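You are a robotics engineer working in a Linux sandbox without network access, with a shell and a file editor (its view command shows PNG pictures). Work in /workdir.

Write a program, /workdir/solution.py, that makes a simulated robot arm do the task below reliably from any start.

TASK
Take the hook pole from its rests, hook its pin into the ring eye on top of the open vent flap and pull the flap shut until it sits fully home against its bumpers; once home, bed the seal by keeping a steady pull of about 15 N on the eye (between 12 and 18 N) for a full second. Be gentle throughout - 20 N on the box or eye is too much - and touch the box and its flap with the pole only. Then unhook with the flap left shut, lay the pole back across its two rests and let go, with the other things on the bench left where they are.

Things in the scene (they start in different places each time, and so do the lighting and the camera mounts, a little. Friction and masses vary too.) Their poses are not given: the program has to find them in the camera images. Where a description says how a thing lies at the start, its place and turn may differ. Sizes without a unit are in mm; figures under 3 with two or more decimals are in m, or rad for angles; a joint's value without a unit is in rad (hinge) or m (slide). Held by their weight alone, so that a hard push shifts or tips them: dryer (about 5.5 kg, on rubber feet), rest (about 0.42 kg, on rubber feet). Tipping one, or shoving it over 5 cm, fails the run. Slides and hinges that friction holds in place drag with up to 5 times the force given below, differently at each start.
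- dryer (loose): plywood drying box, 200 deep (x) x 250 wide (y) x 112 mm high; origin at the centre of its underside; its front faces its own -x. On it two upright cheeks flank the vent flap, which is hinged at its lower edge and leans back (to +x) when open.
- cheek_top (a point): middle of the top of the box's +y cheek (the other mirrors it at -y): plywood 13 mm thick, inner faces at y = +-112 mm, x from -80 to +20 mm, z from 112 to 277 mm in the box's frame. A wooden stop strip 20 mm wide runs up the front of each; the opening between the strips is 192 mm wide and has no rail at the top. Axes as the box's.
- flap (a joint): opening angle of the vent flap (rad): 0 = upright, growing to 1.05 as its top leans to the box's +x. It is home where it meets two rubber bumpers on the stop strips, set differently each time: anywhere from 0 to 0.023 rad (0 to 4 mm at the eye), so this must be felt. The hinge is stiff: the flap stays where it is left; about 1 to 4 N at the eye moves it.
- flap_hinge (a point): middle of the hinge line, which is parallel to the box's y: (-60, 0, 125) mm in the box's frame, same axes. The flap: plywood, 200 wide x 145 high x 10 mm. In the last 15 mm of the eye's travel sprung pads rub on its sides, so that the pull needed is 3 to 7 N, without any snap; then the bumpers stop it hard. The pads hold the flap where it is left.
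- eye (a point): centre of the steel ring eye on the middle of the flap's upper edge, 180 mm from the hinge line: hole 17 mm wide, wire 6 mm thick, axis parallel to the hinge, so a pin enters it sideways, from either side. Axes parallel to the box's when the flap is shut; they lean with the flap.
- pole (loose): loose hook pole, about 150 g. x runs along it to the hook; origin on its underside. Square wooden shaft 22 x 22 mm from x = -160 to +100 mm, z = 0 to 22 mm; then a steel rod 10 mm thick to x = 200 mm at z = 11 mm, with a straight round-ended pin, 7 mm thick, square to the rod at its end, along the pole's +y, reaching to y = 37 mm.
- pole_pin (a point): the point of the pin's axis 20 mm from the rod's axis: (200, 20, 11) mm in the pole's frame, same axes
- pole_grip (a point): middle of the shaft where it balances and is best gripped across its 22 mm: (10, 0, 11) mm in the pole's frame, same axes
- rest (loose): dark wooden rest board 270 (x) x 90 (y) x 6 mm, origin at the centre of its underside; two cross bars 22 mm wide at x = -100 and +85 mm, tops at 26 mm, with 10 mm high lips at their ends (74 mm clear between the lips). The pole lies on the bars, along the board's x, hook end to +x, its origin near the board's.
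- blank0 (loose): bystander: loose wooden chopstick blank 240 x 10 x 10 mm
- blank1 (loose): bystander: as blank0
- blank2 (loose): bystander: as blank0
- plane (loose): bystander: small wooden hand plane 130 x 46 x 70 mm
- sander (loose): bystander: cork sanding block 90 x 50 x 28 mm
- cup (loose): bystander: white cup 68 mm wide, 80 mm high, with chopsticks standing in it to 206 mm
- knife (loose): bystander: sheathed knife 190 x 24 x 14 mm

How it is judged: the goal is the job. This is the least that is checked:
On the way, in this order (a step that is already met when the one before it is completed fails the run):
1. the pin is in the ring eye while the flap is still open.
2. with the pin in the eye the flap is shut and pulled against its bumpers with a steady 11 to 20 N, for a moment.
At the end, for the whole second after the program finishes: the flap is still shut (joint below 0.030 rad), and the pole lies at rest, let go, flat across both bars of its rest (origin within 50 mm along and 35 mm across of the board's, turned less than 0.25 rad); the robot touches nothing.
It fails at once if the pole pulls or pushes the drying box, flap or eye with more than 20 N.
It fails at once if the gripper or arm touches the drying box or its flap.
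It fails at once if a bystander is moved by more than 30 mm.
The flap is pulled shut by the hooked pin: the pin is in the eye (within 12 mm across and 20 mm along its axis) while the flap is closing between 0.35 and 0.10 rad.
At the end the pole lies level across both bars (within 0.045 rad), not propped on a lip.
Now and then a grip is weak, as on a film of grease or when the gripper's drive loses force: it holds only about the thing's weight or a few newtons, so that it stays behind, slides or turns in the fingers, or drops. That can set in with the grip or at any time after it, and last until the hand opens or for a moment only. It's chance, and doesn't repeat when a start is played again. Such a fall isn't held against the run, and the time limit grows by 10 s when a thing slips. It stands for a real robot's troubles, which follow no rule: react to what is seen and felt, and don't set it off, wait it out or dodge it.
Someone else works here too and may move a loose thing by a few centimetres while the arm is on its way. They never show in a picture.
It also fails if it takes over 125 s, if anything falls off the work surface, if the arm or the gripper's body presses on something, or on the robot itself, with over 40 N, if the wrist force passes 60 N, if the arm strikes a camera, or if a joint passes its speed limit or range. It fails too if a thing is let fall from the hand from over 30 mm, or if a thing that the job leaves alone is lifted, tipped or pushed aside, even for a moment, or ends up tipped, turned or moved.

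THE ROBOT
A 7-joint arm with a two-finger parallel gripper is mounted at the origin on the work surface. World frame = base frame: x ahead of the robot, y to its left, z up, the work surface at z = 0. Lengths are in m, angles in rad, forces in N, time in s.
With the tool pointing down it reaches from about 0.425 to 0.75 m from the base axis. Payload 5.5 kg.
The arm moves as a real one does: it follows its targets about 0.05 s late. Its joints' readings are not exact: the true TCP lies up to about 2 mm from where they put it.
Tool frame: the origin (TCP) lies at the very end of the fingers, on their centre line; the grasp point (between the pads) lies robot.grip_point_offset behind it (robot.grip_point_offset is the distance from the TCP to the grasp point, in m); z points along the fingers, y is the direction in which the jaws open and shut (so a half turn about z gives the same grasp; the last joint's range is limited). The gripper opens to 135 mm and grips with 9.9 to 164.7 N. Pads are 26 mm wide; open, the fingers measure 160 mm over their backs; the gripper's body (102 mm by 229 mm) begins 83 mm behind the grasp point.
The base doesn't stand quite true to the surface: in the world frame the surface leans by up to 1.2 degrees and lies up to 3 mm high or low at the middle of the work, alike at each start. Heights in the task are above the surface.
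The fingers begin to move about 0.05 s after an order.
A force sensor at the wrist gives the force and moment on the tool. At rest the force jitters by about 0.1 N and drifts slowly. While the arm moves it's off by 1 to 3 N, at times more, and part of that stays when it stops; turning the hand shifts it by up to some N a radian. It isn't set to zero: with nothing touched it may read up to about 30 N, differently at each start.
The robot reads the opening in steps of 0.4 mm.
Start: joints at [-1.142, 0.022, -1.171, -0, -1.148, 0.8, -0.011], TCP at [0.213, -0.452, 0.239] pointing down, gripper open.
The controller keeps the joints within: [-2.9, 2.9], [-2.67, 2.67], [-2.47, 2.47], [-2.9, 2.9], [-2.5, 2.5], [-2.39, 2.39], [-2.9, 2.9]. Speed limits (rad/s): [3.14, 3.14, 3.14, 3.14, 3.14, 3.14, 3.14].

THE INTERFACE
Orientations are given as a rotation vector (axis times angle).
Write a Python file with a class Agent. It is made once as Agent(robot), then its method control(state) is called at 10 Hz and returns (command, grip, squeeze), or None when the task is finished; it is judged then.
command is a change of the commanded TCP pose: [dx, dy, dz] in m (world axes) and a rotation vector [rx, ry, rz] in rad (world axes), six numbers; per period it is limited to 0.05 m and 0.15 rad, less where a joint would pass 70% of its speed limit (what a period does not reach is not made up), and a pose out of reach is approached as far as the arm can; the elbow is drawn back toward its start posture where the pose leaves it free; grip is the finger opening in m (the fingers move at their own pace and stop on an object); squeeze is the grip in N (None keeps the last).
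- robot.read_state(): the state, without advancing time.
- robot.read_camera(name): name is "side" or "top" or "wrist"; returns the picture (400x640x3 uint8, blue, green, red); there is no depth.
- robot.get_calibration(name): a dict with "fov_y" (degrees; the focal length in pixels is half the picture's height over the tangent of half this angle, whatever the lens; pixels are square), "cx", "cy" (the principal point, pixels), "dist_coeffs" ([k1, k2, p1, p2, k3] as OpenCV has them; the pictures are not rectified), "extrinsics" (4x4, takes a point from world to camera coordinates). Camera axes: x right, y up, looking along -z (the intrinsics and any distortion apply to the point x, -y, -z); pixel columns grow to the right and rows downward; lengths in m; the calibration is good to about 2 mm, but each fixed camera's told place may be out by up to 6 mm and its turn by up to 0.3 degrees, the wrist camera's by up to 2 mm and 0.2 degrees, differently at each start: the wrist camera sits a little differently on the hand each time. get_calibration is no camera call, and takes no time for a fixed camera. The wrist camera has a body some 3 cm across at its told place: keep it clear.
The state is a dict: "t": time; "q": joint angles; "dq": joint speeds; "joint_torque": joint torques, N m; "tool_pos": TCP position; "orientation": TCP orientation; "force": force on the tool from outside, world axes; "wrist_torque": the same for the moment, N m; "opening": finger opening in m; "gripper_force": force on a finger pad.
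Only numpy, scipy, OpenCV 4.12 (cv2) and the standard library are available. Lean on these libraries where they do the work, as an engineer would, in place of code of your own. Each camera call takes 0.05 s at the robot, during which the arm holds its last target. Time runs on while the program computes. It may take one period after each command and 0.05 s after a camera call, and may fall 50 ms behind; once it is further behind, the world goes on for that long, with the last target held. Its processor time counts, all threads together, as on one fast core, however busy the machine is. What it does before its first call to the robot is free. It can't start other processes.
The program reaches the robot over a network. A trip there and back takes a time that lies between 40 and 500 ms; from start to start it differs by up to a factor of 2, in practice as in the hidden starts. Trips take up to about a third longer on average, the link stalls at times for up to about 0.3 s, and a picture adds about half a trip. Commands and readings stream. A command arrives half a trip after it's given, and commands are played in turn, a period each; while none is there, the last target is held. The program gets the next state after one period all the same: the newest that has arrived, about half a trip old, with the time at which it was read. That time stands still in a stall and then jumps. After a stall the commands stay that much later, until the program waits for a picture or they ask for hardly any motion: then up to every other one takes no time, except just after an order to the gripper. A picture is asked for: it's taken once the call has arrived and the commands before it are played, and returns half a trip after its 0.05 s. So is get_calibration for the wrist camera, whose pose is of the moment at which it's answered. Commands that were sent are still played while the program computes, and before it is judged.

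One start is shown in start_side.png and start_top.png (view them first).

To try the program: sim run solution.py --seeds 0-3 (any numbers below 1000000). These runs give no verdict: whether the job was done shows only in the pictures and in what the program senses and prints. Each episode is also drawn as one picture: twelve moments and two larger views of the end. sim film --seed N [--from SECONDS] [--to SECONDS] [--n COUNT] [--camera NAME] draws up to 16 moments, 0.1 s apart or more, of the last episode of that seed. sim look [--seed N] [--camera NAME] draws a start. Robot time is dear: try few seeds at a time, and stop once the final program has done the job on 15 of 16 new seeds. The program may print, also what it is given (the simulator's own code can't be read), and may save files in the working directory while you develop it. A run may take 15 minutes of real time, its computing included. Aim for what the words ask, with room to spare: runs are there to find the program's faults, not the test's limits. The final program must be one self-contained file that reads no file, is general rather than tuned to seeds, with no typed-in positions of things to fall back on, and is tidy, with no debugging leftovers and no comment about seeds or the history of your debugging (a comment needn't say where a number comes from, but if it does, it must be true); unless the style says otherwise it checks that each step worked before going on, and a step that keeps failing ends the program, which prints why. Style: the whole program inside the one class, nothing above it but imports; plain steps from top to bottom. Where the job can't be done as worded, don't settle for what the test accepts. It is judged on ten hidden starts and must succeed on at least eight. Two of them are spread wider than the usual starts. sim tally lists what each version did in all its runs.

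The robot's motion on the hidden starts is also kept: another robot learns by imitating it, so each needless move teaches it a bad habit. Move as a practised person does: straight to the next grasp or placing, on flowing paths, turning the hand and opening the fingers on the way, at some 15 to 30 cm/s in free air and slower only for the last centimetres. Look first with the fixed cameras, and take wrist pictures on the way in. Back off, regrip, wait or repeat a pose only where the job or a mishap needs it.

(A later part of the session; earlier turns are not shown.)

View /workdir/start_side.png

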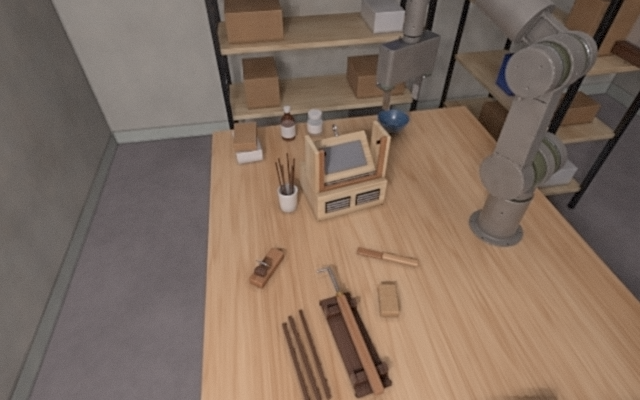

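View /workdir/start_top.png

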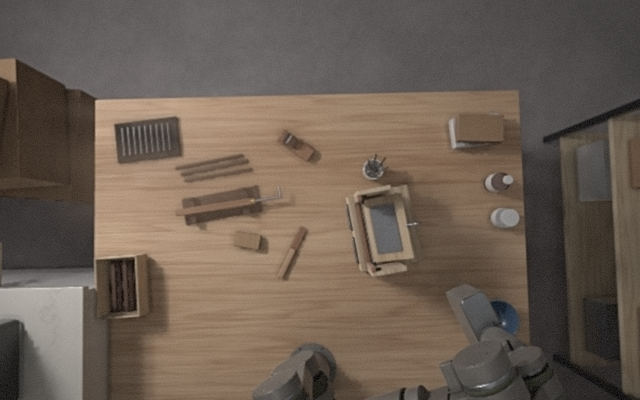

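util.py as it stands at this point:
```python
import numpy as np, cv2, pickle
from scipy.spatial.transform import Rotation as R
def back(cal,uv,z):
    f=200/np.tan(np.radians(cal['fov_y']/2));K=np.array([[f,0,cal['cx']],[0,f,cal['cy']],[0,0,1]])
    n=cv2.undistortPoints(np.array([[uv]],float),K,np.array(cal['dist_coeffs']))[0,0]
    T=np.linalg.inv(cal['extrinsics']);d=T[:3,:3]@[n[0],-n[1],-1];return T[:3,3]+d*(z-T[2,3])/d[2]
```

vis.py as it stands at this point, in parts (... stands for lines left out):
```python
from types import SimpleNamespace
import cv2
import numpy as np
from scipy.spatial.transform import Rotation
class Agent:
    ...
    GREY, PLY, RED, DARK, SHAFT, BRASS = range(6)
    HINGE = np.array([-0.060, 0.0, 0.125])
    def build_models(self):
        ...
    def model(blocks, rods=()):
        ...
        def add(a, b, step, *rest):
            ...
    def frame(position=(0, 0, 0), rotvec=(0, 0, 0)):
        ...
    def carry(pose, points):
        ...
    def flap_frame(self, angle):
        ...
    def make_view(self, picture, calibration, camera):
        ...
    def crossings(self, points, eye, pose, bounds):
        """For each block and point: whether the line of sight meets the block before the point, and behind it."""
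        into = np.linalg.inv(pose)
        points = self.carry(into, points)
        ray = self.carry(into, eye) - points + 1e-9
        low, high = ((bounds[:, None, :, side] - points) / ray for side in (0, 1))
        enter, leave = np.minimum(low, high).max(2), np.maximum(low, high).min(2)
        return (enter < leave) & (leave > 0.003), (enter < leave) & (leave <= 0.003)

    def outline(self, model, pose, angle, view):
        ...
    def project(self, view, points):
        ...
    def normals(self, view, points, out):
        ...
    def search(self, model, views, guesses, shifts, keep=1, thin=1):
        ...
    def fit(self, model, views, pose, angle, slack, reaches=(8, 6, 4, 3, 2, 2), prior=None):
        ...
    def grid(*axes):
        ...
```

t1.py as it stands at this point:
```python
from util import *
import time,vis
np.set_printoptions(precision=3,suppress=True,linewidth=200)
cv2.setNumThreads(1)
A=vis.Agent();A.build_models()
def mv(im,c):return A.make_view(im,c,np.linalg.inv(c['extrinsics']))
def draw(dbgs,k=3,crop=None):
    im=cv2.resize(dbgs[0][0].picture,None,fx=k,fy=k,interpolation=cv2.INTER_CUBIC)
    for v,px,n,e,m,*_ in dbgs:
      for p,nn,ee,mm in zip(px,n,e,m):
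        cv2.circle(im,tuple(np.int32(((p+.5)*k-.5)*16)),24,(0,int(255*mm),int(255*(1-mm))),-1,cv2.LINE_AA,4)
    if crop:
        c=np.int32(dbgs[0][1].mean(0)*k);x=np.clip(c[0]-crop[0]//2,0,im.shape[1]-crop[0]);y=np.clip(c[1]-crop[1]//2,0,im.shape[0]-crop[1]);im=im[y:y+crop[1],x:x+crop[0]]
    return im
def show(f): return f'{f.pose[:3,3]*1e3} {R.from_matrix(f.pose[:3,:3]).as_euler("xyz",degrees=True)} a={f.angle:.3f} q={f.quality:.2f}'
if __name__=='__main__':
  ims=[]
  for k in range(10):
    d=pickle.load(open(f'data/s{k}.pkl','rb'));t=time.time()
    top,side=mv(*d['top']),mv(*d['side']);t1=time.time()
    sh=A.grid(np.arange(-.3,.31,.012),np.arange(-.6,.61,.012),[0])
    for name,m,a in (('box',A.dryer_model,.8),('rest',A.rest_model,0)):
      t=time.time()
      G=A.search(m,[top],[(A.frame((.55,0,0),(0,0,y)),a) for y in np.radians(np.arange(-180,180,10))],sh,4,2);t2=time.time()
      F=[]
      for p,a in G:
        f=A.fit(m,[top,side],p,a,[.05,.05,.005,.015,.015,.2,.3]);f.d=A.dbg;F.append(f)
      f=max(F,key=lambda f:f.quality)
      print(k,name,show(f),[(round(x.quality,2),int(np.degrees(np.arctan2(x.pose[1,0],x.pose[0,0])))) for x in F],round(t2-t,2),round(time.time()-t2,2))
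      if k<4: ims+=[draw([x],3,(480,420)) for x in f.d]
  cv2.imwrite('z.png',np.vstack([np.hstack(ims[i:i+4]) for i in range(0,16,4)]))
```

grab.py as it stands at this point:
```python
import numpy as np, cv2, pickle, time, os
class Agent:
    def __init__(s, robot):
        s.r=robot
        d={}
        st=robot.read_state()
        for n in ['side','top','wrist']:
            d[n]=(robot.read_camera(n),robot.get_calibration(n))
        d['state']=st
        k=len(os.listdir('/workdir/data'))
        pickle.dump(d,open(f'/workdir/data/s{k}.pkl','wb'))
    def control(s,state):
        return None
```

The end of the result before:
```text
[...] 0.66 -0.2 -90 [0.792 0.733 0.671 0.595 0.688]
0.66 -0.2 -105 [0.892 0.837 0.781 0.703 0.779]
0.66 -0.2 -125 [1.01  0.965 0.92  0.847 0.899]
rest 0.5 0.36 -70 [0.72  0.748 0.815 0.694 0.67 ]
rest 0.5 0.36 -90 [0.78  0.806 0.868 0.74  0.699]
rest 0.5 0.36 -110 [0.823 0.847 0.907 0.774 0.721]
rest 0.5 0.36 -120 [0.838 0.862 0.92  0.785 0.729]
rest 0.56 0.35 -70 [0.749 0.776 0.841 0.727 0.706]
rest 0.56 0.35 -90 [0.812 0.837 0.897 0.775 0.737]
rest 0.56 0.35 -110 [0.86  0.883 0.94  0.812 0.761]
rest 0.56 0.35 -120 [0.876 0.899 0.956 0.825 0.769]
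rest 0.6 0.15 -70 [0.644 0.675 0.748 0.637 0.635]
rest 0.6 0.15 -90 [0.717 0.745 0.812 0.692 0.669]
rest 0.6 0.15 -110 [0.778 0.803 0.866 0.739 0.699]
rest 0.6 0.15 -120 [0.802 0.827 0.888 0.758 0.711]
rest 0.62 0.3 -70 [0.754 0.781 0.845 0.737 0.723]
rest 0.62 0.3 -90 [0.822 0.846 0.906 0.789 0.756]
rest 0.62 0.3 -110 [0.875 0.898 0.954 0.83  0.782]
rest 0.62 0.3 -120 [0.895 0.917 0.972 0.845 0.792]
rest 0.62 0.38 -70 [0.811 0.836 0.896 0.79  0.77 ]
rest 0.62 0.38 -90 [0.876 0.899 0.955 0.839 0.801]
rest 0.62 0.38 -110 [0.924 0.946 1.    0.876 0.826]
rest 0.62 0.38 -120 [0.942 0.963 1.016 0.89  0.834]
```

```bash
cd /workdir; cat > solution.py <<'E'
from types import SimpleNamespace

import cv2
import numpy as np
from scipy.spatial.transform import Rotation, Slerp


class Agent:
    """Shuts the drying box's flap with the hook pole.

    The steps are generators that yield one command a period. Poses are 4x4 matrices; the pole's frame is put
    at its balance point. The hand holds the pole leaning back, so that the wrist camera sees pin and eye together.
    """

    PERIOD = 0.1
    SQUEEZE = 140.0
    OPENING = 0.055
    SEAL_FORCE = 14.7
    SHOULDER = np.array([0.0, 0.0, 0.2785])
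    HAND_LENGTH = 0.415                        # from the wrist's last bending joint to the TCP
    REACH = 0.85                               # from the shoulder to that joint, short of a straight arm
    HINGE = np.array([-0.060, 0.0, 0.125])
    EYE_RADIUS = 0.180
    PIN = np.array([0.190, 0.020, 0.0])
    PLAY = 0.005                               # of the pin in the eye, from its centre
    ASIDE = 0.031                              # slide along the pin that takes it out of the eye
    ON_REST = np.array([0.010, 0.0, 0.037])    # the pole's place in the rest's frame
    CRUISE = 0.345                             # a height that clears the box and the eye
    GREY, PLY, RED, DARK, LIGHT, BRASS = range(6)

    class Mishap(Exception):
        """A step did not work."""

    def __init__(self, robot):
        cv2.setNumThreads(1)
        self.build_models()
        self.robot = robot
        self.state = robot.read_state()
        self.target = self.hand()
        self.opening = self.state['opening']
        self.held = None                       # the pole in the tool frame, while it is gripped
        self.steps = self.job()

    def control(self, state):
        self.state = state
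        command = next(self.steps, None)
        return None if command is None else (command, self.opening, self.SQUEEZE)

    # ---------------------------------------------------------------- the job

    def job(self):
        try:
            self.survey()
            yield from self.take_pole()
            yield from self.hook_eye()
            yield from self.pull_shut()
            yield from self.bed_seal()
            yield from self.unhook()
            yield from self.lay_down()
        except self.Mishap as mishap:
            print('Stopped:', mishap)

    def survey(self):
        """Finds the box, the rest and the pole with the fixed cameras."""
        views = self.fixed_views()
        self.wrist_calibration = self.robot.get_calibration('wrist')
        self.state = self.robot.read_state()
        self.wrist_camera = np.linalg.inv(self.wrist_calibration['extrinsics'] @ self.hand())
        bench = self.grid(np.arange(0.3, 0.8, 0.012), np.arange(-0.55, 0.55, 0.012), [0])
        turns = [self.frame(rotvec=(0, 0, yaw)) for yaw in np.radians(np.arange(0, 360, 10))]
        guesses = self.search(self.dryer_model, views, [(turn, 0.75) for turn in turns], bench, keep=4, thin=3)
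        self.dryer = self.best_fit(self.dryer_model, views, guesses, self.spread(.05, .05, .005, .015, .015, .2, .3))
        self.require(self.dryer.quality > 0.3, 'the drying box is not to be seen')
        guesses = self.search(self.rest_model, views, [(turn, 0) for turn in turns[:18]], bench, keep=3, thin=2)
        guesses = [(self.upright(pose), 0) for pose, _ in guesses]
        self.rest = self.best_fit(self.rest_model, views[:1], guesses, self.spread(.05, .05, .001, .002, .002, .2))
        self.require(self.rest.quality > 0.3, 'the rest is not to be seen')
        ways = [self.rest.pose @ turn for turn in turns[::18]]
        poles = [self.locate(self.pole_model, views[:1], way @ self.frame(self.ON_REST), 0, 0.03, 0.15,
                             self.spread(.02, .02, .001, .002, .002, .1)) for way in ways]
        self.rest.pose, self.pole = max(zip(ways, poles), key=lambda pair: pair[1].quality)
        self.require(self.pole.quality > 0.2, 'the pole is not on its rest')

    def take_pole(self):
        """Goes to the pole over the box, looks at it from close by and grips it."""
        self.opening = self.OPENING
        grip = self.choose_grip(self.pole.pose)
        above = self.reachable(self.pole.pose @ self.frame((-0.03, 0, 0.13)) @ np.linalg.inv(grip))
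        yield from self.travel(*self.route(above, [self.frame()]))
        view = yield from self.wrist_view()
        self.see_rest(view, 0.006)
        pole = self.rest.pose @ self.frame(self.ON_REST)
        self.pole = self.locate(self.pole_model, [view], pole, 0, 0.035, 0.2, self.spread(.02, .02, .002, .005, .005, .1))
        self.require(self.pole.quality > 0.25, 'the pole is not where it was seen')
        grip = self.choose_grip(self.pole.pose)
        grasp = self.pole.pose @ np.linalg.inv(grip)
        yield from self.travel((self.raised(grasp, 0.035), 0.2), (grasp, 0.08))
        self.opening = 0.0
        for _ in range(25):
            yield self.command(self.target)
            if self.state['gripper_force'] > 0.5 * self.SQUEEZE:
                break
        self.require(self.state['gripper_force'] > 0.5 * self.SQUEEZE, 'the grip is weak')
        self.require(0.018 < self.state['opening'] < 0.026, 'the fingers missed the shaft')
        self.held = np.linalg.solve(self.hand(), self.pole.pose)
        self.held_spread = self.pole.spread + self.spread(.0007, .003, .0007, .01, .003, .02)

    def hook_eye(self):
        """Carries the pole to the flap, lines the pin up beside the eye and slides it in."""
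        self.choose_attitude(self.held)
        beside = self.hooked_hand(self.dryer.angle, aside=self.ASIDE)
        sight = self.carry(self.held, self.PIN) - self.wrist_camera[:3, 3]
        look = self.reachable(beside @ self.frame(-0.075 * sight / np.linalg.norm(sight)))
        lifted = self.raised(self.target, 0.05)
        yield from self.travel((lifted, 0.15), *self.route(look, [self.held @ self.frame(self.PIN)], lifted))
        view = yield from self.wrist_view()
        self.see_held(view)
        self.dryer = self.locate(self.dryer_model, [view], self.dryer.pose, self.dryer.angle, 0.06, 0.2,
                                 self.spread(.02, .02, .01, .008, .008, .1, .1))
        self.require(self.dryer.quality > 0.35, 'the drying box is not where it was seen')
        self.choose_attitude(self.held)
        yield from self.travel((self.hooked_hand(self.dryer.angle, aside=self.ASIDE), 0.12))
        view = yield from self.wrist_view()
        self.see_held(view)
        self.dryer = self.fit(self.dryer_model, [view], self.dryer.pose, self.dryer.angle, 2 * self.dryer.spread)
        self.require(self.dryer.quality > 0.35, 'the drying box is not where it was seen')
        self.zero = self.state['force']
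        yield from self.travel((self.hooked_hand(self.dryer.angle, aside=self.ASIDE - 0.006), 0.03),
                               (self.hooked_hand(self.dryer.angle), 0.03), limit=6)

    def pull_shut(self):
        angles = np.linspace(self.dryer.angle, 0.06, 12)
        yield from self.travel(*[(self.hooked_hand(angle, lead=self.PLAY), 0.08) for angle in angles], limit=12)
        view = yield from self.wrist_view()
        self.see_held(view)
        self.dryer = self.fit(self.dryer_model, [view], self.dryer.pose, 0.06, self.spread(.002, .002, .002, .003, .003, .005, .05))

    def bed_seal(self):
        self.angle = 0.06
        for _ in range(60):
            self.angle -= 0.0005 / 0.18
            yield self.command(self.hooked_hand(self.angle, lead=self.PLAY))
            for _ in range(4):
                yield self.command(self.target)
            force = (self.state['force'] - self.zero) @ self.dryer.pose[:3, :3]
            print(round(self.angle * 180, 2), force.round(1), (self.carry(np.linalg.solve(self.dryer.pose, self.hand() @ self.held), self.PIN) * 1e3).round(2))
            if force[0] > 13:
                break
        for _ in range(15):
            yield self.command(self.target)
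            print(((self.state['force'] - self.zero) @ self.dryer.pose[:3, :3]).round(1))

    def unhook(self):
        yield from self.travel((self.hooked_hand(self.angle), 0.02))
        yield from self.travel((self.hooked_hand(self.angle, aside=self.ASIDE), 0.05))
        view = yield from self.wrist_view()
        self.see_held(view)
        self.dryer = self.fit(self.dryer_model, [view], self.dryer.pose, 0.01, self.spread(.002, .002, .002, .003, .003, .005, .05))

    def lay_down(self):
        place = self.rest.pose @ self.frame(self.ON_REST) @ np.linalg.inv(self.held)
        yield from self.travel(*self.route(self.reachable(self.raised(place, 0.10)), [self.held @ self.frame(self.PIN)]))
        view = yield from self.wrist_view()
        self.see_held(view)
        self.see_rest(view, 0.001)
        place = self.rest.pose @ self.frame(self.ON_REST) @ np.linalg.inv(self.held)
        yield from self.travel((self.raised(place, 0.02), 0.18), (place, 0.04))
        self.opening, self.held = self.OPENING, None
        while self.state['opening'] < 0.03:
            yield self.command(self.target)
        yield from self.travel((self.reachable(self.raised(self.target, 0.09)), 0.2))

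    def require(self, condition, complaint):
        if not condition:
            raise self.Mishap(complaint)

    # ---------------------------------------------------------------- where the hand goes

    def stretch(self, hand):
        """From the shoulder to the wrist, for a pose of the hand."""
        return hand[:3, 3] - self.HAND_LENGTH * hand[:3, 2] - self.SHOULDER

    def reachable(self, hand):
        """The pose, drawn level toward the base if it is too far out."""
        x, y, z = self.stretch(hand)
        share = min(np.sqrt(self.REACH ** 2 - z ** 2) / np.hypot(x, y) - 1, 0)
        return self.frame((x * share, y * share, 0)) @ hand

    def choose_grip(self, pole):
        """The pole in the tool frame. Far out, the hand leans less and grips nearer the hook to keep it in view."""
        for lean in np.radians(np.arange(35, -1, -5)):
            ahead = max(self.PIN[0] - 0.135 / (np.cos(lean) - 0.22 * np.sin(lean)), 0)
            grip = (self.frame((0, 0, -self.robot.grip_point_offset), (np.pi, 0, 0))
                    @ self.frame(rotvec=(0, lean, 0)) @ self.frame((-ahead, 0, 0)))
            hands = [self.raised(place @ np.linalg.inv(grip), 0.04)
                     for place in (pole, self.rest.pose @ self.frame(self.ON_REST))]
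            if self.choose_attitude(grip) and all(np.linalg.norm(self.stretch(hand)) < self.REACH for hand in hands):
                break
        return grip

    def choose_attitude(self, held):
        """Rolls the pole toward the base, no more than it takes to reach the end of the pull."""
        for self.roll in np.radians(np.arange(0, 25, 3)):
            hand = self.hooked_pole(0, lead=0.015) @ np.linalg.inv(held)
            if np.linalg.norm(self.stretch(hand)) < self.REACH - 0.01:
                return True
        return False

    def hooked_pole(self, angle, lead=0.0, aside=0.0):
        """The pole with its pin in the eye, `lead` ahead along the pull and `aside` back along the pin.

        Its nose is down over the open flap, to keep the hand above the cheeks, and it ends level, along the pull.
        """
        eye = self.carry(self.flap_frame(angle), self.HINGE + (-lead, 0, self.EYE_RADIUS))
        return (self.dryer.pose @ self.frame(eye, (0, 0.5 * angle, 0)) @ self.frame(rotvec=(self.roll, 0, 0))
                @ self.frame(-self.PIN - (0, aside, 0)))

    def hooked_hand(self, angle, lead=0.0, aside=0.0):
        return self.hooked_pole(angle, lead, aside) @ np.linalg.inv(self.held)

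    def route(self, goal, tips, start=None):
        """Legs to the goal that are at cruising height wherever the tip is near the box."""
        start = self.target if start is None else start
        poses = self.between(start, goal, np.linspace(0, 1, 21))
        places = np.array([(pose @ tips[0])[:3, 3] for pose in poses])
        near = np.flatnonzero(np.linalg.norm(places[:, :2] - self.dryer.pose[:2, 3], axis=1) < 0.27)
        legs = []
        for index in near[[0, -1]] if len(near) else []:
            lift = self.dryer.pose[2, 3] + self.CRUISE - places[index, 2]
            if lift > 0.045 or 0 < index < 20:
                legs.append((self.reachable(self.raised(poses[index], max(lift, 0))), 0.28))
        return legs + [(goal, 0.28)]

    # ---------------------------------------------------------------- moving

    def command(self, pose):
        """The command that takes the commanded pose to the given one."""
        turn = Rotation.from_matrix(pose[:3, :3] @ self.target[:3, :3].T).as_rotvec()
        command = np.r_[pose[:3, 3] - self.target[:3, 3], turn]
        self.target = pose
        return command

    def travel(self, *legs, limit=None):
        """Follows legs (pose, speed) in one flowing move, with rounded corners and a soft start and stop."""
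        poses = np.array([self.target] + [pose for pose, _ in legs])
        turns = Rotation.from_matrix(poses[:, :3, :3])
        durations = np.maximum(np.linalg.norm(np.diff(poses[:, :3, 3], axis=0), axis=1) / [speed for _, speed in legs],
                               (turns[1:] * turns[:-1].inv()).magnitude() / 1.0)
        knots = np.r_[0, np.cumsum(durations + 1e-4)]
        window = np.hanning(9 if max(speed for _, speed in legs) > 0.2 else 6)[1:-1]
        window /= window.sum()
        for tick in range(1, int(np.ceil(knots[-1] / self.PERIOD)) + len(window)):
            times = np.clip((tick - np.arange(len(window))) * self.PERIOD, 0, knots[-1])
            position = [window @ np.interp(times, knots, poses[:, k, 3]) for k in range(3)]
            yield self.command(self.frame(position, Slerp(knots, turns)(times).mean(window).as_rotvec()))
            if limit is not None:
                self.require(np.linalg.norm(self.state['force'] - self.zero) < limit, 'the pole met something')

    def hand(self):
        return self.frame(self.state['tool_pos'], self.state['orientation'])

    # ---------------------------------------------------------------- looking

    def fixed_views(self):
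        views = []
        for name in ('top', 'side'):
            calibration = self.robot.get_calibration(name)
            views.append(self.make_view(self.robot.read_camera(name), calibration, np.linalg.inv(calibration['extrinsics'])))
        return views

    def wrist_view(self):
        """A picture from the hand at rest, with the parts of it that the hand and the pole hide."""
        yield self.command(self.target)
        picture = self.robot.read_camera('wrist')
        self.state = self.robot.read_state()
        hand, half = self.hand(), self.state['opening'] / 2
        view = self.make_view(picture, self.wrist_calibration, hand @ self.wrist_camera)
        view.hiding = [(hand, np.array([[(-0.053, 0.053), (-0.115, 0.115), (-0.19, -0.094)],
                                        [(-0.030, 0.030), (-half - 0.062, half + 0.062), (-0.10, -0.07)],
                                        [(-0.015, 0.015), (half - 0.002, half + 0.018), (-0.08, 0.002)],
                                        [(-0.015, 0.015), (-half - 0.018, 0.002 - half), (-0.08, 0.002)]]))]
        view.hand = hand
        return view

    def see_held(self, view):
        pole = self.fit(self.pole_model, [view], view.hand @ self.held, 0, self.held_spread)
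        self.held = np.linalg.solve(view.hand, pole.pose)
        view.hiding.append((pole.pose, self.pole_bulk))

    def see_rest(self, view, height_spread):
        self.rest = self.locate(self.rest_model, [view], self.rest.pose, 0, 0.06, 0.25,
                                self.spread(.02, .02, height_spread, .004, .004, .1))
        self.require(self.rest.quality > 0.3, 'the rest is not where it was seen')

    def upright(self, pose):
        """The pose stood on the bench, whose lean and height the box shows."""
        local = np.linalg.solve(self.dryer.pose, pose)
        return self.dryer.pose @ self.frame((*local[:2, 3], 0), (0, 0, np.arctan2(local[1, 0], local[0, 0])))

    def locate(self, model, views, pose, angle, shift, turn, spread):
        """Finds a thing within a shift and a turn, on its own ground plane, of a pose."""
        steps = np.arange(-shift, shift + 1e-6, 0.005)
        guesses = [(pose @ self.frame(rotvec=(0, 0, yaw)), angle) for yaw in np.arange(-turn, turn + 1e-6, 0.05)]
        guesses = self.search(model, views, guesses, self.grid(steps, steps, [0]) @ pose[:3, :3].T, keep=2)
        return self.best_fit(model, views, guesses, spread)

    def best_fit(self, model, views, guesses, spread):
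        return max((self.fit(model, views, *guess, spread) for guess in guesses), key=lambda found: found.quality)

    def search(self, model, views, guesses, shifts, keep=1, thin=1):
        """Scores the contrast across the outline for every guess (pose, flap angle) at every shift; gives the best."""
        found = []
        for pose, angle in guesses:
            score = np.zeros(len(shifts))
            for view in views:
                point, out, material, _ = (a[::thin] for a in self.outline(model, pose, angle, view))
                if not len(point):
                    continue
                to_camera = np.linalg.solve(view.camera, pose)
                point = self.carry(to_camera, point).astype(np.float32)
                step = (out @ to_camera[:2, :3].T).astype(np.float32)
                step *= 3 / np.linalg.norm(step, axis=1, keepdims=True)
                moved = (shifts @ view.camera[:3, :3]).astype(np.float32)
                x, y, z = (moved[:, None, k] + point[:, k] for k in range(3))
                scale = float(view.focal) / np.maximum(z, 0.01)
                u, v = x * scale + float(view.centre[0]), y * scale + float(view.centre[1])
                inside = (u > 3) & (v > 3) & (u < int(view.size[0]) - 4) & (v < int(view.size[1]) - 4)
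                v += (material * view.size[1]).astype(np.float32)
                inner, outer = (cv2.remap(view.soft, u + side * step[:, 0], v + side * step[:, 1], cv2.INTER_NEAREST)
                                for side in (-1, 1))
                score += (np.clip(inner - outer, -0.3, 1) * inside).sum(1) / (len(point) + 10)
            found.append((score.max(), self.frame(shifts[score.argmax()]) @ pose, angle))
        return [guess[1:] for guess in sorted(found, key=lambda guess: -guess[0])[:keep]]

    def fit(self, model, views, pose, angle, spread):
        """Moves the model onto the edges near its outline. `spread` is the covariance of the pose it starts from."""
        prior, prior_angle, prior_weight = pose, angle, np.linalg.inv(spread)
        for reach in (8, 6, 4, 3, 2, 2):
            off = np.linalg.solve(prior, pose)
            off = np.r_[off[:3, 3], cv2.Rodrigues(off[:3, :3])[0].ravel(), angle - prior_angle]
            jacobian, error, match = map(np.concatenate, zip(*(self.edges(model, pose, angle, view, reach) for view in views)))
            weighted = jacobian.T * match / 2
            weight = prior_weight + weighted @ jacobian
            step = np.linalg.solve(weight, weighted @ error - prior_weight @ off)
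            pose, angle = pose @ self.frame(step[:3], step[3:6]), angle + step[6]
        return SimpleNamespace(pose=pose, angle=angle, spread=np.linalg.inv(weight), quality=match.sum() / (len(match) + 10))

    def edges(self, model, pose, angle, view, reach):
        """For each outline point: its pixel motion with the pose, the pixels to the nearest edge, and the trust in it."""
        local, out, material, hinged = self.outline(model, pose, angle, view)
        to_camera = np.linalg.solve(view.camera, pose)
        point = self.carry(to_camera, local)
        pixel = point[:, :2] / np.maximum(point[:, 2:], 0.01) * view.focal + view.centre
        inside = ((pixel > 4) & (pixel < view.size - 5)).all(1)
        if not inside.any():
            return np.zeros((0, 7)), np.zeros(0), np.zeros(0)
        local, out, material, hinged, point, pixel = (a[inside] for a in (local, out, material, hinged, point, pixel))
        normal = out @ to_camera[:2, :3].T
        slant = np.linalg.norm(normal, axis=1)
        offsets = np.arange(-reach - 2, reach + 2.1, 0.5)
        u, v = (np.clip(pixel[:, k, None] + (normal[:, k] / slant)[:, None] * offsets, 0, view.size[k] - 1)
                .astype(np.float32) for k in range(2))
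        layer = cv2.remap(view.layers, u, v + np.float32(material[:, None] * view.size[1]), cv2.INTER_LINEAR)
        colour = cv2.remap(view.colour, u, v, cv2.INTER_LINEAR)
        offsets = offsets[4:-4]
        contrast = np.clip(layer[:, :-8] - layer[:, 8:], 0, 1)
        response = contrast * np.linalg.norm(colour[:, 3:-5] - colour[:, 5:-3], axis=2) * np.exp(-0.5 * (offsets / reach) ** 2)
        peak = response.argmax(1)
        crest = np.maximum(response - 0.5 * response.max(1, keepdims=True), 0) * (np.abs(offsets - offsets[peak, None]) <= 1.5)
        error = crest @ offsets / (crest.sum(1) + 1e-12)
        match = np.minimum(contrast[np.arange(len(peak)), peak] / 0.6, 1) / (1 + (error / (0.4 * reach)) ** 2)
        push = out * (view.focal / point[:, 2] / slant)[:, None]
        return np.c_[push, np.cross(local, push), np.cross(local - self.HINGE, push)[:, 1] * hinged], error, match

    def outline(self, model, pose, angle, view):
        """Visible outline points in the thing's frame: place, outward direction, material and whether on the flap."""
        flap = self.flap_frame(angle)
        point, along, face_a, face_b = (a.copy() for a in (model.point, model.along, model.face_a, model.face_b))
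        for array in (point, along, face_a, face_b):
            array[model.hinged] = array[model.hinged] @ flap[:3, :3].T
        point[model.hinged] += flap[:3, 3]
        lens = np.linalg.solve(pose, view.camera[:, 3])[:3]
        ray = (lens - point) / np.linalg.norm(lens - point, axis=1, keepdims=True)
        keep = ((ray * face_a).sum(1) * (ray * face_b).sum(1) < 0) | (model.radius != 0)
        keep &= np.abs((ray * along).sum(1)) < 0.9
        radius, material = model.radius[keep, None], model.material[keep]
        out = np.cross(along[keep], ray[keep])
        out /= np.linalg.norm(out, axis=1, keepdims=True)
        out *= np.sign((out * (face_a + face_b)[keep]).sum(1, keepdims=True) + radius)
        point = point[keep] + out * np.abs(radius)
        seen, beside = np.ones(len(point), bool), point + 0.0015 * out
        for part, place in ((~model.block_hinged, np.eye(4)), (model.block_hinged, flap)):
            before, behind = self.crossings(beside, lens, place, model.bounds[part])
            before &= self.crossings(point, lens, place, model.bounds[part] + (2e-4, -2e-4))[0]
            seen &= ~(before | behind & (model.block_material[part, None] == material)).any(0)
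        for place, bounds in view.hiding:
            seen &= ~self.crossings(beside, lens, np.linalg.solve(pose, place), bounds)[0].any(0)
        return point[seen], out[seen], material[seen], model.hinged[keep][seen]

    def crossings(self, points, lens, place, bounds):
        """For each block and point: whether the line of sight meets the block before the point, and behind it."""
        into = np.linalg.inv(place)
        points = self.carry(into, points)
        ray = self.carry(into, lens) - points + 1e-9
        low, high = ((bounds[:, None, :, side] - points) / ray for side in (0, 1))
        enter, leave = np.minimum(low, high).max(2), np.maximum(low, high).min(2)
        return (enter < leave) & (leave > 0.003), (enter < leave) & (leave <= 0.003)

    def make_view(self, picture, calibration, camera):
        """Rectifies a picture and stacks one layer per material, in which that material stands out bright."""
        size = picture.shape[1::-1]
        focal = size[1] / 2 / np.tan(np.radians(calibration['fov_y']) / 2)
        centre = np.array([calibration['cx'], calibration['cy']])
        matrix = np.array([[focal, 0, centre[0]], [0, focal, centre[1]], [0, 0, 1]])
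        maps = cv2.initUndistortRectifyMap(matrix, np.array(calibration['dist_coeffs']), None, matrix, size, cv2.CV_16SC2)
        picture = cv2.remap(picture, *maps, cv2.INTER_LINEAR, borderMode=cv2.BORDER_REPLICATE)
        smooth = cv2.GaussianBlur(picture.astype(np.float32), (0, 0), 0.7)
        blue, green, red = cv2.split(cv2.log(smooth + 20))
        reddish = red - 1.7 * green + 0.7 * blue
        layers = np.vstack([5 * (blue - red), -30 * reddish, 20 * reddish, -2 * green, 2 * green, -10 * reddish])
        return SimpleNamespace(camera=camera @ np.diag([1, -1, -1, 1]), focal=focal, centre=centre, size=np.array(size),
                               layers=layers, soft=cv2.GaussianBlur(layers, (0, 0), 1.5), hiding=[],
                               colour=cv2.transform(smooth, np.array([[0.11, 0.59, 0.3], [-1, 0, 1], [2, -4.8, 2.8]])))

    # ---------------------------------------------------------------- shapes and geometry

    def build_models(self):
        """Shapes in mm. Blocks: x, y and z ranges, material, on the flap. Rods: ends, radius, points, material, on the flap."""
        both = (-1, 1)
        ring = [(-60 + 11.5 * np.sin(a), 0, 305 - 11.5 * np.cos(a)) for a in np.linspace(0.6, 2 * np.pi - 0.6, 9)]
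        self.dryer_model = self.model(
            blocks=[((-100, 100), (-125, 125), (2, 112), self.PLY, False),
                    ((-79, -69), (-96, 96), (112, 126), self.RED, False),
                    ((-65, -55), (-99.5, 99.5), (130, 275), self.PLY, True),
                    ((-67, -65), (-75, 75), (155.5, 246.5), self.GREY, True)]
            + [((-80, 20), (112 * s, 125 * s), (112, 277), self.PLY, False) for s in both]
            + [((-80, -68.5), (96.5 * s, 112 * s), (112, 277), self.RED, False) for s in both]
            + [((-102, -100), (16 * s, 95 * s), (31, 84), self.GREY, False) for s in both],
            rods=[(a, b, 3, 1, self.GREY, True) for a, b in zip(ring, ring[1:])]
            + [((-60, -1, 305), (-60, 1, 305), 14.5, 3, self.GREY, True)])
        self.rest_model = self.model(
            blocks=[((-135, 135), (-45, 45), (0, 6), self.DARK, False)]
            + [((x - 11, x + 11), (-45, 45), (6, 36), self.DARK, False) for x in (-100, 85)])
        self.pole_model = self.model(
            blocks=[((-170, 90), (-11, 11), (-11, 11), material, False) for material in (self.RED, self.LIGHT)],
            rods=[((91, 0, 0), (102, 0, 0), 11, 3, self.BRASS, False),
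                  ((108, 0, 0), (186, 0, 0), 5, 12, self.GREY, False),
                  ((190, 8, 0), (190, 34, 0), 3.5, 10, self.GREY, False)])
        self.pole_bulk = np.array([[(-170, 105), (-15, 15), (-12, 12)], [(105, 196), (-9, 9), (-5, 5)],
                                   [(183, 197), (0, 40), (-5, 5)]]) / 1000

    @staticmethod
    def model(blocks, rods=()):
        """Points along the edges of the blocks and along both sides of the rods."""
        rows, axes = [], np.eye(3)
        bounds = np.sort([block[:3] for block in blocks], axis=2) / 1000

        def add(a, b, count, *traits):
            along = (b - a) / np.linalg.norm(b - a)
            rows.extend((a + (b - a) * (n + 0.5) / count, along, *traits) for n in range(count))

        for bound, (*_, material, hinged) in zip(bounds, blocks):
            for k, side_i, side_j in np.ndindex(3, 2, 2):
                i, j = (k + 1) % 3, (k + 2) % 3
                a, b = (axes[k] * end + axes[i] * bound[i, side_i] + axes[j] * bound[j, side_j] for end in bound[k])
                add(a, b, round(np.linalg.norm(b - a) / 0.01), axes[i] * (2 * side_i - 1), axes[j] * (2 * side_j - 1),
                    0.0, material, hinged)
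        for a, b, radius, count, material, hinged in rods:
            for side in (-1, 1):
                add(np.array(a) / 1000, np.array(b) / 1000, count, np.zeros(3), np.zeros(3), side * radius / 1000,
                    material, hinged)
        names = 'point', 'along', 'face_a', 'face_b', 'radius', 'material', 'hinged'
        return SimpleNamespace(bounds=bounds, block_material=np.array([block[3] for block in blocks]),
                               block_hinged=np.array([block[4] for block in blocks]),
                               **{name: np.array(column) for name, column in zip(names, zip(*rows))})

    def flap_frame(self, angle):
        """Takes points of the shut flap to the open one, in the box's frame."""
        return self.frame(self.HINGE, (0, angle, 0)) @ self.frame(-self.HINGE)

    def raised(self, pose, height):
        return self.frame((0, 0, height)) @ pose

    def between(self, start, goal, shares):
        turn = Rotation.from_matrix(goal[:3, :3] @ start[:3, :3].T).as_rotvec()
        return [self.frame(start[:3, 3] + share * (goal - start)[:3, 3], share * turn) @ self.frame(-start[:3, 3]) @ start
                for share in shares]

    @staticmethod
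    def frame(position=(0, 0, 0), rotvec=(0, 0, 0)):
        pose = np.eye(4)
        pose[:3, :3] = cv2.Rodrigues(np.array(rotvec, float))[0]
        pose[:3, 3] = position
        return pose

    @staticmethod
    def carry(pose, points):
        return points @ pose[:3, :3].T + pose[:3, 3]

    @staticmethod
    def grid(*axes):
        return np.stack(np.meshgrid(*axes), -1).reshape(-1, 3)

    @staticmethod
    def spread(x, y, z, roll, pitch, yaw, flap=0.001):
        return np.diag(np.square([x, y, z, roll, pitch, yaw, flap]))
E
cat > off.py <<'E'
from util import *
import time,solution,sys
np.set_printoptions(precision=2,suppress=True,linewidth=200)
def show(f): return f'{f.pose[:3,3]*1e3} {R.from_matrix(f.pose[:3,:3]).as_euler("xyz",degrees=True)} a={f.angle:.3f} q={f.quality:.2f}'
class Fake:
    grip_point_offset=.0115
    def __init__(s,d):s.d=d
    def read_state(s):return s.d['state']
    def read_camera(s,n):return s.d[n][0]
    def get_calibration(s,n):return s.d[n][1]
def draw(A,v,items,k=3,crop=None):
    im=np.linalg.solve(np.array([[0.11, 0.59, 0.3], [-1, 0, 1], [2, -4.8, 2.8]]),v.colour.reshape(-1,3).T).T.reshape(400,640,3).clip(0,255).astype('u1')
    im=cv2.resize(im,None,fx=k,fy=k,interpolation=cv2.INTER_CUBIC);allp=[]
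    for m,f in items:
        l,*_=A.outline(m,f.pose,f.angle,v);p=A.carry(np.linalg.solve(v.camera,f.pose),l);px=p[:,:2]/p[:,2:]*v.focal+v.centre
        px=px[((px>4)&(px<v.size-5)).all(1)];_,e,mt=A.edges(m,f.pose,f.angle,v,2);allp+=list(px)
        for p,mm in zip(px,mt): cv2.circle(im,tuple(np.int32(((p+.5)*k-.5)*16)),20,(0,int(255*mm),int(255*(1-mm))),-1,cv2.LINE_AA,4)
    if crop:
        c=np.int32((np.min(allp,0)+np.max(allp,0))/2*k) if allp else (0,0);x=np.clip(c[0]-crop[0]//2,0,im.shape[1]-crop[0]);y=np.clip(c[1]-crop[1]//2,0,im.shape[0]-crop[1]);im=im[y:y+crop[1],x:x+crop[0]]
    return im
def tile(ims,n,f='z.png'):
    ims=list(ims)
    while len(ims)%n:ims.append(ims[0]*0)
    cv2.imwrite(f,np.vstack([np.hstack(ims[i:i+n]) for i in range(0,len(ims),n)]))
def drain(g):
    try:
        while 1:next(g)
    except StopIteration as e:return e.value
if __name__=='__main__':
  for k in range(10):
    A=solution.Agent(Fake(pickle.load(open(f'data/s{k}.pkl','rb'))));t=time.time();A.survey()
    print(k,round(time.time()-t,2),show(A.dryer),'|',show(A.rest),'|',np.linalg.solve(A.rest.pose,A.pole.pose)[:3,3]*1e3,round(A.pole.quality,2))
  L,P=pickle.load(open('ex/e0.pkl','rb'));d=pickle.load(open(f'data/s0.pkl','rb'));ims=[]
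  for i in (4,5,6,7,21,22):
    A=solution.Agent(Fake(dict(d)));A.survey();A.robot.d['wrist']=P[i][1:3];A.robot.d['state']=P[i][3];v=drain(A.wrist_view());t=time.time()
    A.see_rest(v,.006);p=A.locate(A.pole_model,[v],A.rest.pose@A.frame(A.ON_REST),0,.035,.2,A.spread(.02,.02,.002,.005,.005,.1))
    print(i,show(A.rest),show(p),np.sqrt(np.diag(p.spread))*1e3,time.time()-t);ims.append(draw(A,v,[(A.rest_model,A.rest),(A.pole_model,p)],3,(640,840)))
  tile(ims,3)
E
OMP_NUM_THREADS=1 python3 off.py
```

View /workdir/z.png

```text
0 0.51 [ 463.63 -231.66   -1.18] [ -1.6   -0.03 -96.89] a=0.848 q=0.67 | [458.5  331.67   0.63] [ -1.47   0.63 -72.69] a=0.000 q=0.76 | [ 18.2  -10.45  37.  ] 0.52
1 0.45 [ 616.43 -114.45    5.26] [ -0.48   1.25 -57.14] a=0.632 q=0.55 | [533.42 342.61  13.12] [  -1.28    0.4  -108.8 ] a=0.000 q=0.79 | [17.93  2.16 37.  ] 0.5
2 0.47 [ 418.34 -163.71   -7.62] [  -0.78    0.3  -104.45] a=0.765 q=0.65 | [498.13 178.78  -5.59] [ -0.62   0.56 -83.56] a=0.000 q=0.76 | [11.34 -6.25 37.01] 0.51
3 0.49 [ 549.06 -128.22   -5.28] [  -0.88   -0.55 -120.11] a=0.771 q=0.67 | [464.75 366.03  -3.94] [ -1.04  -0.   -88.63] a=0.000 q=0.76 | [19.22  0.39 36.98] 0.5
4 0.48 [ 483.11 -214.83   -1.19] [  -0.97    0.04 -104.7 ] a=0.585 q=0.59 | [600.44 151.85  -1.23] [  -0.97    0.03 -105.39] a=0.000 q=0.75 | [ 5.49 -0.32 36.98] 0.46
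5 0.46 [ 556.87 -235.12   -3.47] [ -0.68   0.4  -96.44] a=0.562 q=0.44 | [503.87 181.52   0.57] [ -0.44   0.66 -70.15] a=0.000 q=0.76 | [14.96 -3.05 37.  ] 0.46
6 0.47 [ 447.11 -178.86   -3.08] [  -0.8     0.43 -112.76] a=0.647 q=0.45 | [559.49 269.11   1.35] [ -0.58   0.7  -91.04] a=0.000 q=0.78 | [ 1.55 -4.85 36.97] 0.47
7 0.46 [ 472.43 -164.4     7.5 ] [ -0.58   0.14 -82.9 ] a=0.860 q=0.64 | [566.48 221.22   6.98] [ -0.59   0.05 -91.03] a=0.000 q=0.80 | [ 0.6  -5.87 36.98] 0.52
8 0.46 [ 487.56 -220.2    -5.89] [  -0.71   -0.25 -100.84] a=0.919 q=0.54 | [507.12 143.82  -6.73] [  -0.69   -0.29 -105.1 ] a=0.000 q=0.62 | [-6.54  5.88 36.99] 0.43
9 0.47 [ 508.83 -144.97   -6.97] [ -0.89  -0.09 -96.97] a=0.806 q=0.71 | [503.99 243.    -6.72] [ -0.9   -0.02 -92.83] a=0.000 q=0.80 | [ 9.29 -8.44 37.02] 0.5
4 [451.67 328.26   5.15] [ -1.46   0.65 -71.99] a=0.000 q=0.73 [448.07 306.19  42.1 ] [ -1.52   0.54 -75.16] a=0.000 q=0.49 [1.93 0.41 1.91 4.95 4.79 3.78 1.  ] 0.03075408935546875
5 [450.71 328.47   4.34] [ -1.46   0.64 -72.17] a=0.000 q=0.49 [447.08 307.07  41.41] [ -1.5    0.55 -75.32] a=0.000 q=0.54 [1.33 0.81 1.82 4.97 4.7  6.53 1.  ] 0.027832984924316406
6 [451.78 329.55   5.76] [ -1.46   0.64 -72.11] a=0.000 q=0.62 [448.03 307.87  42.93] [ -1.49   0.53 -75.22] a=0.000 q=0.51 [1.6  0.42 1.71 4.93 4.48 3.61 1.  ] 0.028545141220092773
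7 [451.33 329.22   6.11] [ -1.46   0.63 -72.49] a=0.000 q=0.55 [447.56 307.05  43.93] [ -1.48   0.43 -75.26] a=0.000 q=0.54 [1.53 0.47 1.56 4.91 4.37 3.71 1.  ] 0.027197837829589844
21 [450.29 328.07   4.76] [ -1.45   0.65 -71.68] a=0.000 q=0.49 [454.24 311.45  41.96] [ -1.49   0.51 -75.31] a=0.000 q=0.57 [1.31 0.87 1.85 4.97 4.75 6.95 1.  ] 0.027395963668823242
22 [450.05 327.43   2.76] [ -1.46   0.64 -71.83] a=0.000 q=0.69 [453.63 310.27  40.14] [ -1.49   0.46 -75.25] a=0.000 q=0.50 [1.08 0.94 1.67 4.98 4.66 4.05 1.  ] 0.030074119567871094
```

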